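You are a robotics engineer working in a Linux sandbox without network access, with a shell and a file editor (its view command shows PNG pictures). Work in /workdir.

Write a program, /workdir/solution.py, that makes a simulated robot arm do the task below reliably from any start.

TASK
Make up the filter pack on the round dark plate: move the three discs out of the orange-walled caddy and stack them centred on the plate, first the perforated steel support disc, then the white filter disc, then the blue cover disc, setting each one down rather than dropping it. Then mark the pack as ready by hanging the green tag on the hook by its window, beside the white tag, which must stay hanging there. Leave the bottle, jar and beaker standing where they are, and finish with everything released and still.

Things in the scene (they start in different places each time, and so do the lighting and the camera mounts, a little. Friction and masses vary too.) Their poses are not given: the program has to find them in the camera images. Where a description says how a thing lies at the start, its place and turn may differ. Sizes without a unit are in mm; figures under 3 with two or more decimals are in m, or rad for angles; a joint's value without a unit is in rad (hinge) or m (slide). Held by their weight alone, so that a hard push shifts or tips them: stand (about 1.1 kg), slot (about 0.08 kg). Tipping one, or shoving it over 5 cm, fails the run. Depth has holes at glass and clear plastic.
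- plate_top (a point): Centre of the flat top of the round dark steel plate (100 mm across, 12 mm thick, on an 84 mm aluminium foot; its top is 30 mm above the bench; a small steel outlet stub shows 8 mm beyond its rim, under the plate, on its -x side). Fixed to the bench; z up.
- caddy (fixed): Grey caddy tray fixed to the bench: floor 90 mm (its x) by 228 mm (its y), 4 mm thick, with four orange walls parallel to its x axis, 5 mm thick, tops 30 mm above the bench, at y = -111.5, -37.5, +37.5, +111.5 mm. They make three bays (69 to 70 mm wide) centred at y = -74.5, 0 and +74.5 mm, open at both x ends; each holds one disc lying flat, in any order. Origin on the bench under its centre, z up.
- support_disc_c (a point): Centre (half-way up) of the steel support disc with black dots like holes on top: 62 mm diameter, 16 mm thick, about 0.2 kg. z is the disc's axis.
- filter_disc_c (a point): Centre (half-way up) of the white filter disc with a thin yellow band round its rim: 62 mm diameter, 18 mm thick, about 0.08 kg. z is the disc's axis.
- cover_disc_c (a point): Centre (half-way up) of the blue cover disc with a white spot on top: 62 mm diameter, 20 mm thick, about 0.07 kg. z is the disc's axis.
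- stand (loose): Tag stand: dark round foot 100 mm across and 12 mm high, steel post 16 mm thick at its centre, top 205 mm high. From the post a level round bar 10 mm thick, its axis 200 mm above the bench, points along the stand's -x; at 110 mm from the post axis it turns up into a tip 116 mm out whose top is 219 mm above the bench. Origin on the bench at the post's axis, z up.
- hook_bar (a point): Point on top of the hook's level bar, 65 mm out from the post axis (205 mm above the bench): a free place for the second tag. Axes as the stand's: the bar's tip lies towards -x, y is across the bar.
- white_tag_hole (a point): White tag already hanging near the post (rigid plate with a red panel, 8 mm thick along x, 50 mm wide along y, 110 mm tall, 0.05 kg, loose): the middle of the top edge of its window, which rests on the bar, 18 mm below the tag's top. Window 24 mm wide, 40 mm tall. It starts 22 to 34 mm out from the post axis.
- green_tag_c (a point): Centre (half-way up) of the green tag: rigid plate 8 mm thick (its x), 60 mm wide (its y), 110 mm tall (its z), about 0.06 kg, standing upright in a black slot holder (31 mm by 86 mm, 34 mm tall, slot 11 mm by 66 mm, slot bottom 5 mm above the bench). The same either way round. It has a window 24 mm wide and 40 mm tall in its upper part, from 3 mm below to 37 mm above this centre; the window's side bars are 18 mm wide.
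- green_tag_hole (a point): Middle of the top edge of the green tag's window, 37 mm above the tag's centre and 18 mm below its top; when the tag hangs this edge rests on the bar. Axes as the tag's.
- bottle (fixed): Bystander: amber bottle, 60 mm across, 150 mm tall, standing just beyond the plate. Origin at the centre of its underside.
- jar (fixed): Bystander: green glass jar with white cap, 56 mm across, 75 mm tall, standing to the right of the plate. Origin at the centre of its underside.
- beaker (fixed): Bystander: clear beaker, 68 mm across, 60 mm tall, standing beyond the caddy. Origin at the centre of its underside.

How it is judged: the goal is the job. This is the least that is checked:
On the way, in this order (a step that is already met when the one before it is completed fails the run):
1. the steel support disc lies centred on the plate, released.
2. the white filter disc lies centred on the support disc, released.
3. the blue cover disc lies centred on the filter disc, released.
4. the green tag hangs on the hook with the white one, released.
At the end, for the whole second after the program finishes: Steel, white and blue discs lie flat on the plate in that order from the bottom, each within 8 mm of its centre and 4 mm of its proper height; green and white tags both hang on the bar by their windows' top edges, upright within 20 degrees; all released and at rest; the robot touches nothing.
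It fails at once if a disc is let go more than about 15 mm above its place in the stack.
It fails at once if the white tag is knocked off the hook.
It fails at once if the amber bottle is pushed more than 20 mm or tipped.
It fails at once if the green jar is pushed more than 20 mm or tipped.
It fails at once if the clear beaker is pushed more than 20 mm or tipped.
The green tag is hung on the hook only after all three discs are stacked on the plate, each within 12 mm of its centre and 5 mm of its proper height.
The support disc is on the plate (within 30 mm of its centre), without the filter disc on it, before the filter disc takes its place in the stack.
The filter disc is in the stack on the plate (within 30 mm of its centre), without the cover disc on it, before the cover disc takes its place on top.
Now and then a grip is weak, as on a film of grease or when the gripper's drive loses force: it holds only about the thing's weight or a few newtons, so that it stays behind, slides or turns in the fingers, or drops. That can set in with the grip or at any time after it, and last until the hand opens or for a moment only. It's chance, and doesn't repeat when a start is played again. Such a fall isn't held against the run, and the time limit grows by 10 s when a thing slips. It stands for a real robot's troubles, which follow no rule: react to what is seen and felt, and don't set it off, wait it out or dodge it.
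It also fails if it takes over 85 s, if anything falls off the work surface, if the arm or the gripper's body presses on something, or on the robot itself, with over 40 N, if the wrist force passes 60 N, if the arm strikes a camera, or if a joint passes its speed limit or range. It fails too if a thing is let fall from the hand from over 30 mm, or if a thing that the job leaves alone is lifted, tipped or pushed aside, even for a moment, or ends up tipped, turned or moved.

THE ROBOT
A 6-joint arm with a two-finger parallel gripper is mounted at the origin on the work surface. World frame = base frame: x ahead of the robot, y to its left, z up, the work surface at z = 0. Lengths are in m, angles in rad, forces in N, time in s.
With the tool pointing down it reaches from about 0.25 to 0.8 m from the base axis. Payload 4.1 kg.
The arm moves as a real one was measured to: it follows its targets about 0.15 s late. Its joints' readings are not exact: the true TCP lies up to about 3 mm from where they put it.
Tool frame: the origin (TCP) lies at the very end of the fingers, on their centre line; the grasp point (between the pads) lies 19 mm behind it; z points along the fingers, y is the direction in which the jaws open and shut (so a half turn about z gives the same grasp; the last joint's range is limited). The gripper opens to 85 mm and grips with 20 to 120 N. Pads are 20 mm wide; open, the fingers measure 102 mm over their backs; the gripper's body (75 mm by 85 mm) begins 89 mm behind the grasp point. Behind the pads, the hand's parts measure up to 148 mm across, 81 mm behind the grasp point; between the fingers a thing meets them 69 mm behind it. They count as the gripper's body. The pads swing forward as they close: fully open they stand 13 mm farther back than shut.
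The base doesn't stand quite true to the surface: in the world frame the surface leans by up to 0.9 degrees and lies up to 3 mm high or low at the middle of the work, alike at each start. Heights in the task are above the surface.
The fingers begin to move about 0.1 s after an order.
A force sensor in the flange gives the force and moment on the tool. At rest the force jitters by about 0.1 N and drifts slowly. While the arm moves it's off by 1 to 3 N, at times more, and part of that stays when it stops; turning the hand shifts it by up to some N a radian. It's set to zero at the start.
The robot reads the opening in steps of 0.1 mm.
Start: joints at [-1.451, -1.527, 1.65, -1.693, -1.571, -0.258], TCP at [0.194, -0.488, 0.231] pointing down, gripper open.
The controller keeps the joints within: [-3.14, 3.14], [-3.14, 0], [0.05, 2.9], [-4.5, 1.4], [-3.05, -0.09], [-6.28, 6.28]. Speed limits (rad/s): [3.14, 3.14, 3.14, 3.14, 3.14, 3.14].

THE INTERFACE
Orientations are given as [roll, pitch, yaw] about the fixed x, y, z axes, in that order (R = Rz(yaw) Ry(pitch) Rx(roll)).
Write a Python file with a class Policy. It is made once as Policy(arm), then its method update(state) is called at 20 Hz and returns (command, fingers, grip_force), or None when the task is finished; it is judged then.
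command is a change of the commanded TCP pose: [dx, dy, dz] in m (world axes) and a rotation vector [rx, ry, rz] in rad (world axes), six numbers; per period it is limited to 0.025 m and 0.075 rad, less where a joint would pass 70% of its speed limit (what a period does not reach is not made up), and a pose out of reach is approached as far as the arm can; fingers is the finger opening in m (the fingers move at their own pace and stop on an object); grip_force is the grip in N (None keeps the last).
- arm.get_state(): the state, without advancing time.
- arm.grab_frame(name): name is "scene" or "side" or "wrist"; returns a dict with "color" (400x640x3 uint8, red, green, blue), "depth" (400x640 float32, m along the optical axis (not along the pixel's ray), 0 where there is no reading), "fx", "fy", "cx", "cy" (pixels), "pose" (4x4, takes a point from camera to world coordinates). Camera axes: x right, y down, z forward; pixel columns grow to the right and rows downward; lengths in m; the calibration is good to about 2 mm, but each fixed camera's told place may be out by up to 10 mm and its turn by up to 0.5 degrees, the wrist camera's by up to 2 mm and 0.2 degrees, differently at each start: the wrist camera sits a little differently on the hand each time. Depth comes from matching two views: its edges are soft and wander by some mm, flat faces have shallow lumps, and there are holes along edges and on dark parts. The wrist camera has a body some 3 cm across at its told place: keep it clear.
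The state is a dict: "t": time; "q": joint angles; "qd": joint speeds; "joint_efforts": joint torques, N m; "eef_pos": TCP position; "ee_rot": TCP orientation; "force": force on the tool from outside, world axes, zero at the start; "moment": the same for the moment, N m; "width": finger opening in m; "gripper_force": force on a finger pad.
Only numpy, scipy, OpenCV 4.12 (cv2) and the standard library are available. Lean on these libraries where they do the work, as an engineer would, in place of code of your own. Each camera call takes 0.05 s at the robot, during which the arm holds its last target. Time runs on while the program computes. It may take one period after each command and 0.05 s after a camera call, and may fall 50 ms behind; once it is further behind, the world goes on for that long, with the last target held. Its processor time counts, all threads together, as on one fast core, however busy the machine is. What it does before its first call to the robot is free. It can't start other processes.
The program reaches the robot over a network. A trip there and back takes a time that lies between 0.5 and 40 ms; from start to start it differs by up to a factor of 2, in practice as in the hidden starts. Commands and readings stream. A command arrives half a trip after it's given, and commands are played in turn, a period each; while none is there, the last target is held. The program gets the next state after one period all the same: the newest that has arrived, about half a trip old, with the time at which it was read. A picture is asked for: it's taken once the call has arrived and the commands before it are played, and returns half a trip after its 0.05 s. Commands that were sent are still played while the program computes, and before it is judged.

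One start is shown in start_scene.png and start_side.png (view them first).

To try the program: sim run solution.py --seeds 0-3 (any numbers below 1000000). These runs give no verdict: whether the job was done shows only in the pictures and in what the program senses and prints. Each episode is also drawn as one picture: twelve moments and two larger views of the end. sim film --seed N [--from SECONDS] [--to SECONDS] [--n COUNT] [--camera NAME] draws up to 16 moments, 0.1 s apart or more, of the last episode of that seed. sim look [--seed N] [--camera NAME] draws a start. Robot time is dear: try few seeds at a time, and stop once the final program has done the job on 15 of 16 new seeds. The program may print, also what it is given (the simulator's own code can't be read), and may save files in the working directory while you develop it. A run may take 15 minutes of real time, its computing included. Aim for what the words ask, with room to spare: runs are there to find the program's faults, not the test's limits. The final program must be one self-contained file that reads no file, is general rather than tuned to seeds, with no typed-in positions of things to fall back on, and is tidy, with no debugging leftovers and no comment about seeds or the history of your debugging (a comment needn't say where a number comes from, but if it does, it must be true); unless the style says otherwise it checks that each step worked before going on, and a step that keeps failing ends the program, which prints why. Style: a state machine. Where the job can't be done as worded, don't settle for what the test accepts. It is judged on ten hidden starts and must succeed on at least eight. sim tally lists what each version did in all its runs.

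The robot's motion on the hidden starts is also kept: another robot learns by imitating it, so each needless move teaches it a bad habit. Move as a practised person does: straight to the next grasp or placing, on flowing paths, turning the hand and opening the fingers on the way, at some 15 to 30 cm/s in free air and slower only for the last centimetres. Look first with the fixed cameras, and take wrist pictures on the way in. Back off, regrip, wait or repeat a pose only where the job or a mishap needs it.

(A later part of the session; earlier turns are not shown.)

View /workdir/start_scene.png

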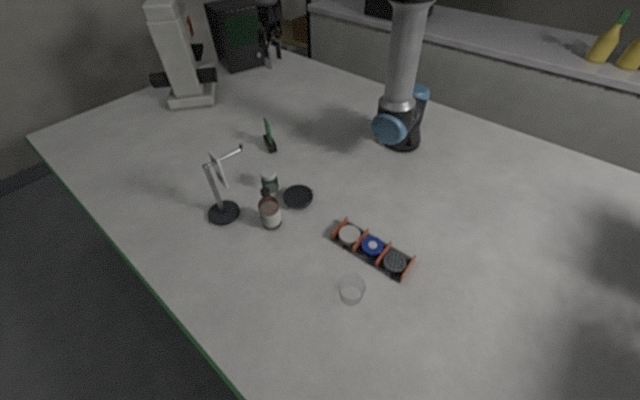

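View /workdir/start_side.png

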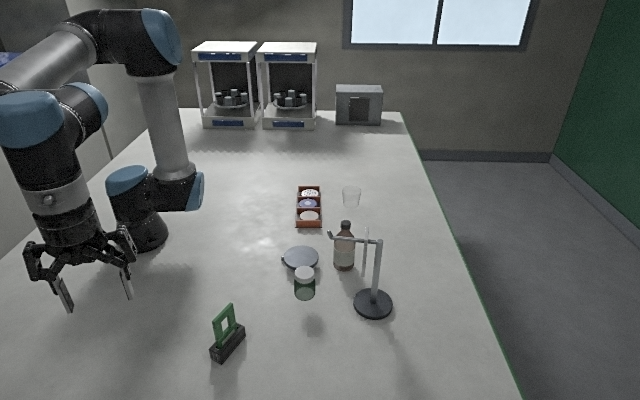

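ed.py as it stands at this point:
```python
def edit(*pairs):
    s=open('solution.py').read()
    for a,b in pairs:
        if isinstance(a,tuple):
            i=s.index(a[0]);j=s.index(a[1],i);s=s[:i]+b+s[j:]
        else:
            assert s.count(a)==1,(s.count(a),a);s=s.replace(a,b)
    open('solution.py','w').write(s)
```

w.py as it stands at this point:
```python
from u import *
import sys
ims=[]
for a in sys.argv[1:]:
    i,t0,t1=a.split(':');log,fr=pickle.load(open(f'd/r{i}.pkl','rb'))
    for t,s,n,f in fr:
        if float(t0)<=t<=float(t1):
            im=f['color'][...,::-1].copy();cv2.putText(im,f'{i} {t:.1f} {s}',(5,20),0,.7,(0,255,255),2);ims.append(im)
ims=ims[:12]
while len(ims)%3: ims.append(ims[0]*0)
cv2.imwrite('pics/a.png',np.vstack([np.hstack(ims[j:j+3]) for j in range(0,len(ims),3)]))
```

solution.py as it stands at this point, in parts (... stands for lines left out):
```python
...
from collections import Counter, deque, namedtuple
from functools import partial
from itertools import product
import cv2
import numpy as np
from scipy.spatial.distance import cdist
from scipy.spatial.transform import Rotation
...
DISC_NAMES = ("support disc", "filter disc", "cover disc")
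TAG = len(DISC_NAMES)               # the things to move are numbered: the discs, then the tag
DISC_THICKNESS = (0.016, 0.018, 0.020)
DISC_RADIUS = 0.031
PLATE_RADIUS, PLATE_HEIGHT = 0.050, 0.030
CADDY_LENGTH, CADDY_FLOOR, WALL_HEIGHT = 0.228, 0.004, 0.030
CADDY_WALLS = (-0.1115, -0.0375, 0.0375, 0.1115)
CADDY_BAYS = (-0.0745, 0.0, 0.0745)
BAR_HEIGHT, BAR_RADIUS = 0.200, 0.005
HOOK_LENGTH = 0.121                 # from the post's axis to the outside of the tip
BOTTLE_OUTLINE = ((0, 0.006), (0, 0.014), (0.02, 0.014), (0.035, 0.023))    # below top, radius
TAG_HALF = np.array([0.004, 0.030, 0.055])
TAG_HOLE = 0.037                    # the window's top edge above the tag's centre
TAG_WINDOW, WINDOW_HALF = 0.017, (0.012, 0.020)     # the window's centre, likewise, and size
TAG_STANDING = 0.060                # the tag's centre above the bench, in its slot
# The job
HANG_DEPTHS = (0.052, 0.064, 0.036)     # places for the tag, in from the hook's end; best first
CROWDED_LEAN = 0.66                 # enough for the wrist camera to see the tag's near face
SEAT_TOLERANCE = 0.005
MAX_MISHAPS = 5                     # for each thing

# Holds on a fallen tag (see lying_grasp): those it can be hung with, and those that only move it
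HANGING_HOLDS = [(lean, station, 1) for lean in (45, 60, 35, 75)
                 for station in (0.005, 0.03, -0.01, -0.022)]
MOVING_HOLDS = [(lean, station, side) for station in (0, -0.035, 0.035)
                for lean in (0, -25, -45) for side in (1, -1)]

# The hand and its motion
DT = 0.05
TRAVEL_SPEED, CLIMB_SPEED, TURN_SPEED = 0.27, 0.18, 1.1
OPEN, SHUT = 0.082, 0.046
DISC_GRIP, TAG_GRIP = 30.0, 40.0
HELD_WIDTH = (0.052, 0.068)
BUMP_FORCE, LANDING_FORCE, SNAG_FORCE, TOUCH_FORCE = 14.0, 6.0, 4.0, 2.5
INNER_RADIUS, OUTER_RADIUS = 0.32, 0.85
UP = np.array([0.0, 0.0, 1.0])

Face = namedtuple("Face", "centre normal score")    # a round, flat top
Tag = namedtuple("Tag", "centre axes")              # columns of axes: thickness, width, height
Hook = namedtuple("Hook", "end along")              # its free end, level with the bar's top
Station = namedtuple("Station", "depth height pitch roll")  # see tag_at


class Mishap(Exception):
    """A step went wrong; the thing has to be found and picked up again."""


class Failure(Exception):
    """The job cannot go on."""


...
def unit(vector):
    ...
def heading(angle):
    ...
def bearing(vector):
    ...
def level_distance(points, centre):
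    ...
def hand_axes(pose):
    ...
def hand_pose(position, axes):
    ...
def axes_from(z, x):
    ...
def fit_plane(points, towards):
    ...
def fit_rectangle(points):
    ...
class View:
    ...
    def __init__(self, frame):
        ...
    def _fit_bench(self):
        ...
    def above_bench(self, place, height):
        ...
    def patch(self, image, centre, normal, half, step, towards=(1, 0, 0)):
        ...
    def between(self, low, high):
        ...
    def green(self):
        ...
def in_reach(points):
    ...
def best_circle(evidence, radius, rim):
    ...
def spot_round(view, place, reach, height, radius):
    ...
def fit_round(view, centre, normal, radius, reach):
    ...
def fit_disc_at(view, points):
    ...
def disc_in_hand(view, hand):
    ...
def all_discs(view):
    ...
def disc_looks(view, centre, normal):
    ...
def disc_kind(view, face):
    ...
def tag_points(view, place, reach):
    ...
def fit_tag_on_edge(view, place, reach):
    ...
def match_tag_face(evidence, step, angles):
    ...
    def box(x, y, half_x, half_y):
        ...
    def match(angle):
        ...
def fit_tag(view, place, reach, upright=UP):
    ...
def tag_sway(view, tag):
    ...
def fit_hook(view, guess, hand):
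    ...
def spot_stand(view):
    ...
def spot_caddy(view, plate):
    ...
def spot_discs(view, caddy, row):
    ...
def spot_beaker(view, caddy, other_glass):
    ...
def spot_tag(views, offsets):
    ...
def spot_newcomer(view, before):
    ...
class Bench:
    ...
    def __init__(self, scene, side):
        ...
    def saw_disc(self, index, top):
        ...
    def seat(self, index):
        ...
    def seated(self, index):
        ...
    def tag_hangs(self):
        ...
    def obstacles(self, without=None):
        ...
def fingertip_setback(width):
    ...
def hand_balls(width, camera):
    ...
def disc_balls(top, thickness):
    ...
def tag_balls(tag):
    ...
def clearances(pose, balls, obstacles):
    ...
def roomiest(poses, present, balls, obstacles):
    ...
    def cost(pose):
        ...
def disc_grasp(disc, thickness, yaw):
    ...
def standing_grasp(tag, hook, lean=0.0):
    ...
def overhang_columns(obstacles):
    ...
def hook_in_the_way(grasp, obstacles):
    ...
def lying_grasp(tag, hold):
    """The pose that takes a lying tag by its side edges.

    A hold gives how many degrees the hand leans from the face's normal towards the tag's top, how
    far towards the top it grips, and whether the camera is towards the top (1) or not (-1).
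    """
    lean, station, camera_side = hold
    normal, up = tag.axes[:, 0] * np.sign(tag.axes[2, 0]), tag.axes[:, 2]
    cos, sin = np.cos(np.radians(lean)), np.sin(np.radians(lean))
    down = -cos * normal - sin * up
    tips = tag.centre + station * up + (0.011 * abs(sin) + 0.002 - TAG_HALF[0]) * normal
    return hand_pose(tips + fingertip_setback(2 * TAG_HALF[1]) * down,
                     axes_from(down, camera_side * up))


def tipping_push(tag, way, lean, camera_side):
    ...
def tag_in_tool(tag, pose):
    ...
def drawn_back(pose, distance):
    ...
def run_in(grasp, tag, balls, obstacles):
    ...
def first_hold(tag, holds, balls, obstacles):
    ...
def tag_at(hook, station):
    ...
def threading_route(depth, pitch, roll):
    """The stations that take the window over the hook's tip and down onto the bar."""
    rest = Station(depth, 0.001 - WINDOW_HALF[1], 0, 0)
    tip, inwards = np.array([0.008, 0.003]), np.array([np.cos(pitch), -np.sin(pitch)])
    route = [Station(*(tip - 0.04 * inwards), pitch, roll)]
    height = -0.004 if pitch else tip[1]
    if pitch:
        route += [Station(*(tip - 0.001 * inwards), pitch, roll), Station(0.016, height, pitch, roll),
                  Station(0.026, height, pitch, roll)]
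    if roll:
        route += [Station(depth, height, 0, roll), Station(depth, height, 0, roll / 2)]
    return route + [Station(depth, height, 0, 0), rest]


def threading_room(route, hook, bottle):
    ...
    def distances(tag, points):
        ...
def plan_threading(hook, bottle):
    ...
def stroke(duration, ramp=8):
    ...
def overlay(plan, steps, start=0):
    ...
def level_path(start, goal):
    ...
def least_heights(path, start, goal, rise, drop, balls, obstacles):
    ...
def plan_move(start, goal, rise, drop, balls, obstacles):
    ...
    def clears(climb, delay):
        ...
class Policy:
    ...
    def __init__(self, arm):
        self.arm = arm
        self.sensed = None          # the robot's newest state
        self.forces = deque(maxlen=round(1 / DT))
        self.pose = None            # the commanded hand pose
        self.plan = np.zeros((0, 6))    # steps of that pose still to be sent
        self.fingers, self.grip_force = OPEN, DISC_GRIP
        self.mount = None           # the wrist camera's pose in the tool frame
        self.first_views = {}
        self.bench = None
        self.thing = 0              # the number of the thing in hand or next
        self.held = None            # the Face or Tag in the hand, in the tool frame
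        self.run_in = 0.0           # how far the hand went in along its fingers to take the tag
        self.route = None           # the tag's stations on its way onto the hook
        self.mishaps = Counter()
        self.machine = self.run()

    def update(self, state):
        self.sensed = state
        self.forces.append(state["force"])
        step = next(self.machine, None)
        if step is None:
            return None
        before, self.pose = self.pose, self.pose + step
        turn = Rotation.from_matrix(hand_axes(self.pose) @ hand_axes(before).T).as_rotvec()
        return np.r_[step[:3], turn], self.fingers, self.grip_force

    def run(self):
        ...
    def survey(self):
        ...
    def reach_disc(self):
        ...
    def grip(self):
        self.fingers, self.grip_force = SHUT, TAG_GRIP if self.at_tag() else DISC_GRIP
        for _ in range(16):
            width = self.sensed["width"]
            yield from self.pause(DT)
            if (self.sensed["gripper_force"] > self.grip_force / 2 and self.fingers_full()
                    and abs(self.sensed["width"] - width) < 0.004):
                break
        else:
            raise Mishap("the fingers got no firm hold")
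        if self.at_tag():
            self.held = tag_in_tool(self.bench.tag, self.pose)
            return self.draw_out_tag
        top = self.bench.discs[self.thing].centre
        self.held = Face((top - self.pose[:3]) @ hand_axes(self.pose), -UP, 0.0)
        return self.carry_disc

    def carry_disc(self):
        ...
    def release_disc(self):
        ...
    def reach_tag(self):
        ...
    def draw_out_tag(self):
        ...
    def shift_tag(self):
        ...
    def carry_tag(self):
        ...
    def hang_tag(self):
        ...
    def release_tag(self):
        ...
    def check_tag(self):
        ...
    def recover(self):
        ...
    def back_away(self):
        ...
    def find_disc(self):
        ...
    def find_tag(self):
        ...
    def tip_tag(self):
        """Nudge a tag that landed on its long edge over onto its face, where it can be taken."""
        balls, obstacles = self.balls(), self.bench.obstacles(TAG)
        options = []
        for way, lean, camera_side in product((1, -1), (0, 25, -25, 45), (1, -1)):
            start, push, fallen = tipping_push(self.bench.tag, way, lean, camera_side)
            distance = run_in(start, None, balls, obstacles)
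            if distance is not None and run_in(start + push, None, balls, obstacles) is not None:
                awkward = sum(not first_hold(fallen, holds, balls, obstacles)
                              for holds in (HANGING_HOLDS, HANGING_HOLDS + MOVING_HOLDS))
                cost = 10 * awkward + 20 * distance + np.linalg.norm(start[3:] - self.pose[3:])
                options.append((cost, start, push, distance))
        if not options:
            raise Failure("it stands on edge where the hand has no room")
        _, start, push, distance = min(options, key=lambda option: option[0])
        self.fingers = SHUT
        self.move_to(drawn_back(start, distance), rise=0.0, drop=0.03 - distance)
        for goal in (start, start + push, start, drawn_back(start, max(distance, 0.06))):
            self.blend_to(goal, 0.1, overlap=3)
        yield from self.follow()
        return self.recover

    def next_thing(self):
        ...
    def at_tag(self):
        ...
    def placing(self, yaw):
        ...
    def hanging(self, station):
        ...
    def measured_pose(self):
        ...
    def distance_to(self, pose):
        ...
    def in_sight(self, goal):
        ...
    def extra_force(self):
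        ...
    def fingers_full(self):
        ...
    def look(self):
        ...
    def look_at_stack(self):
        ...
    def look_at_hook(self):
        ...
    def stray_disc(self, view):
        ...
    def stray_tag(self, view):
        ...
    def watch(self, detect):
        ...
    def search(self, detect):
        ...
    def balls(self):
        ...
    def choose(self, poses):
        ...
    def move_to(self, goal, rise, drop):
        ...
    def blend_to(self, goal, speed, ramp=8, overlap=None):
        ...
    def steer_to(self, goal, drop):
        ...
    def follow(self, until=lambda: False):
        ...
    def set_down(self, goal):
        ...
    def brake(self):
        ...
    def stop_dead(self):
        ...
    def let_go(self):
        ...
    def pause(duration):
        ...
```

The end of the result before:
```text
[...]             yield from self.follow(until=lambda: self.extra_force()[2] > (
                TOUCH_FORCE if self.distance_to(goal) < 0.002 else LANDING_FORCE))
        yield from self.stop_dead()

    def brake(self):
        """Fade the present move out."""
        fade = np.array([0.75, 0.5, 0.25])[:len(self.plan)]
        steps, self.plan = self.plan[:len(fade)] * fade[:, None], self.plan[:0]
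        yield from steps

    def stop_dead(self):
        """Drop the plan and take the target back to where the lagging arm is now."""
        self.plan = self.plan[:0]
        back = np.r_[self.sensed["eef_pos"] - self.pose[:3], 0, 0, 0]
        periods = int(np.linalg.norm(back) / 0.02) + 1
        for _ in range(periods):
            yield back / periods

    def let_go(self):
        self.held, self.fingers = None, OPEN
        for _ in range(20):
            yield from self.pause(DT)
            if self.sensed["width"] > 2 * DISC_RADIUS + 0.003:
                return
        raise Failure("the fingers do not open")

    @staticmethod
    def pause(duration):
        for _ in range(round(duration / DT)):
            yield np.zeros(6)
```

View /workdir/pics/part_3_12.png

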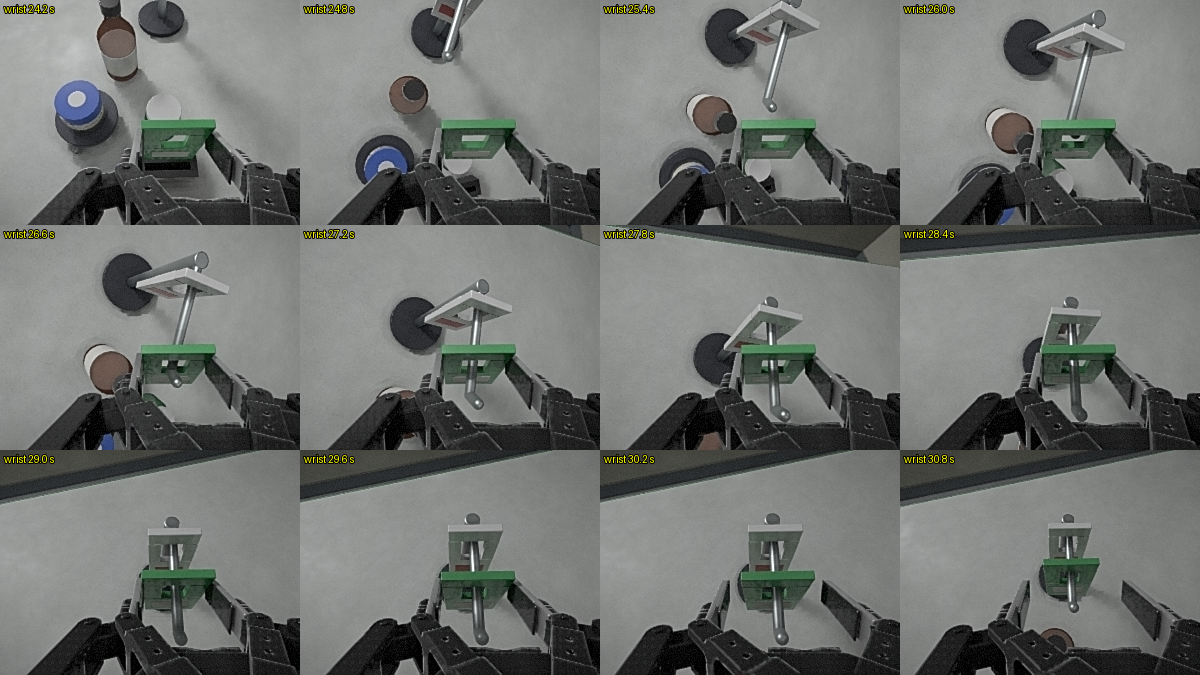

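```bash
cd /workdir; python3 - <<'E'
from ed import edit
edit(
("DISC_GRIP, TAG_GRIP = 30.0, 40.0","GRIP_FORCE = 20.0                   # light, so that a thing which touches down early can yield"),
("        self.fingers, self.grip_force = OPEN, DISC_GRIP\n","        self.fingers = OPEN\n"),
("self.fingers, self.grip_force = SHUT, TAG_GRIP if self.at_tag() else DISC_GRIP","self.fingers = SHUT"),
("> self.grip_force / 2","> GRIP_FORCE / 2"),("self.fingers, self.grip_force\n","self.fingers, GRIP_FORCE\n"),
(("HANGING_HOLDS = ","                for lean in (0, -25"),'''HANGING_HOLDS = [(lean, offset, 1) for lean in (45, 60, 35, 75)
                 for offset in (0.005, 0.03, -0.01, -0.022)]
MOVING_HOLDS = [(lean, offset, side) for offset in (0, -0.035, 0.035)
'''),
("lean, station, camera_side = hold","lean, offset, camera_side = hold"),("tag.centre + station * up + (0.011","tag.centre + offset * up + (0.011"),
('''pitch, roll), Station(0.016, height, pitch, roll),
                  Station(0.026''','''pitch, roll),
                  Station(0.016, height, pitch, roll), Station(0.026'''),
("A step went wrong; the thing has to be found and picked up again.","A step went wrong and has to be tried again."),
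)
E
cat > m.py <<'E'
import cv2,numpy as np,glob,sys,os,subprocess
rows=[]
for i in sys.argv[1:]:
    im=cv2.imread(max(glob.glob(f'pics/film_*_{i}.png'),key=os.path.getmtime))[675:]
    subprocess.run(['sim','look','--seed',i,'--camera','side'],capture_output=True)
    s=cv2.imread(f'pics/look_{i}.png');s=cv2.resize(s,(720,450))[:,60:660]
    r=np.hstack([im[:320,60:500],s[130:,150:430],im[130:,750:1030]]).copy();cv2.putText(r,i,(5,25),0,.8,(0,255,255),2);rows.append(r)
cv2.imwrite('pics/a.png',np.vstack([np.hstack(rows[j:j+2]) for j in range(0,len(rows),2)]))
E
sim run solution.py --seeds 100-103; sim run solution.py --seeds 104-107; python3 m.py $(seq 100 107)
```

View /workdir/pics/a.png

```text
seed 100: ran (28.72 s)
  peaks (forces smoothed over 0.04 s; joint_speed as a share of its limit): {'wrist_N': 8.59, 'joint_speed': 0.51}
  printed:
    The pack is stacked and the green tag hangs on the hook.
seed 101: ran (28.85 s)
  peaks (forces smoothed over 0.04 s; joint_speed as a share of its limit): {'wrist_N': 8.01, 'joint_speed': 0.39}
  printed:
    The pack is stacked and the green tag hangs on the hook.
seed 102: ran (30.02 s)
  peaks (forces smoothed over 0.04 s; joint_speed as a share of its limit): {'wrist_N': 12.11, 'joint_speed': 0.42}
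  printed:
    The pack is stacked and the green tag hangs on the hook.
seed 103: ran (26.87 s)
  peaks (forces smoothed over 0.04 s; joint_speed as a share of its limit): {'wrist_N': 7.69, 'joint_speed': 0.48}
  printed:
    The pack is stacked and the green tag hangs on the hook.
seed 100 drawn, picture: /workdir/pics/film_36_100.png
seed 101 drawn, picture: /workdir/pics/film_36_101.png
seed 102 drawn, picture: /workdir/pics/film_36_102.png
seed 103 drawn, picture: /workdir/pics/film_36_103.png
4 run
seed 104: ran (26.9 s)
  peaks (forces smoothed over 0.04 s; joint_speed as a share of its limit): {'wrist_N': 7.34, 'joint_speed': 0.46}
  printed:
    The pack is stacked and the green tag hangs on the hook.
seed 105: ran (28.1 s)
  peaks (forces smoothed over 0.04 s; joint_speed as a share of its limit): {'wrist_N': 9.08, 'joint_speed': 0.5}
  printed:
    20.1 s, green tag: it slipped out of the fingers
    The pack is stacked and the green tag hangs on the hook.
seed 106: ran (31.48 s)
  peaks (forces smoothed over 0.04 s; joint_speed as a share of its limit): {'wrist_N': 8.27, 'joint_speed': 0.43}
  printed:
    17.1 s, cover disc: it slipped out of the fingers
    The pack is stacked and the green tag hangs on the hook.
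seed 107: ran (28.02 s)
  peaks (forces smoothed over 0.04 s; joint_speed as a share of its limit): {'wrist_N': 6.85, 'joint_speed': 0.44}
  printed:
    The pack is stacked and the green tag hangs on the hook.
seed 104 drawn, picture: /workdir/pics/film_40_104.png
seed 105 drawn, picture: /workdir/pics/film_40_105.png
seed 106 drawn, picture: /workdir/pics/film_40_106.png
seed 107 drawn, picture: /workdir/pics/film_40_107.png
4 run
[ WARN:0@1.238] global loadsave.cpp:275 findDecoder imread_('pics/look_100.png'): can't open/read file: check file path/integrity
Traceback (most recent call last):
  File "/workdir/m.py", line 6, in <module>
    s=cv2.imread(f'pics/look_{i}.png');s=cv2.resize(s,(720,450))[:,60:660]
                                         ~~~~~~~~~~^^^^^^^^^^^^^
cv2.error: OpenCV(4.12.0) /io/opencv/modules/imgproc/src/resize.cpp:4208: error: (-215:Assertion failed) !ssize.empty() in function 'resize'
```

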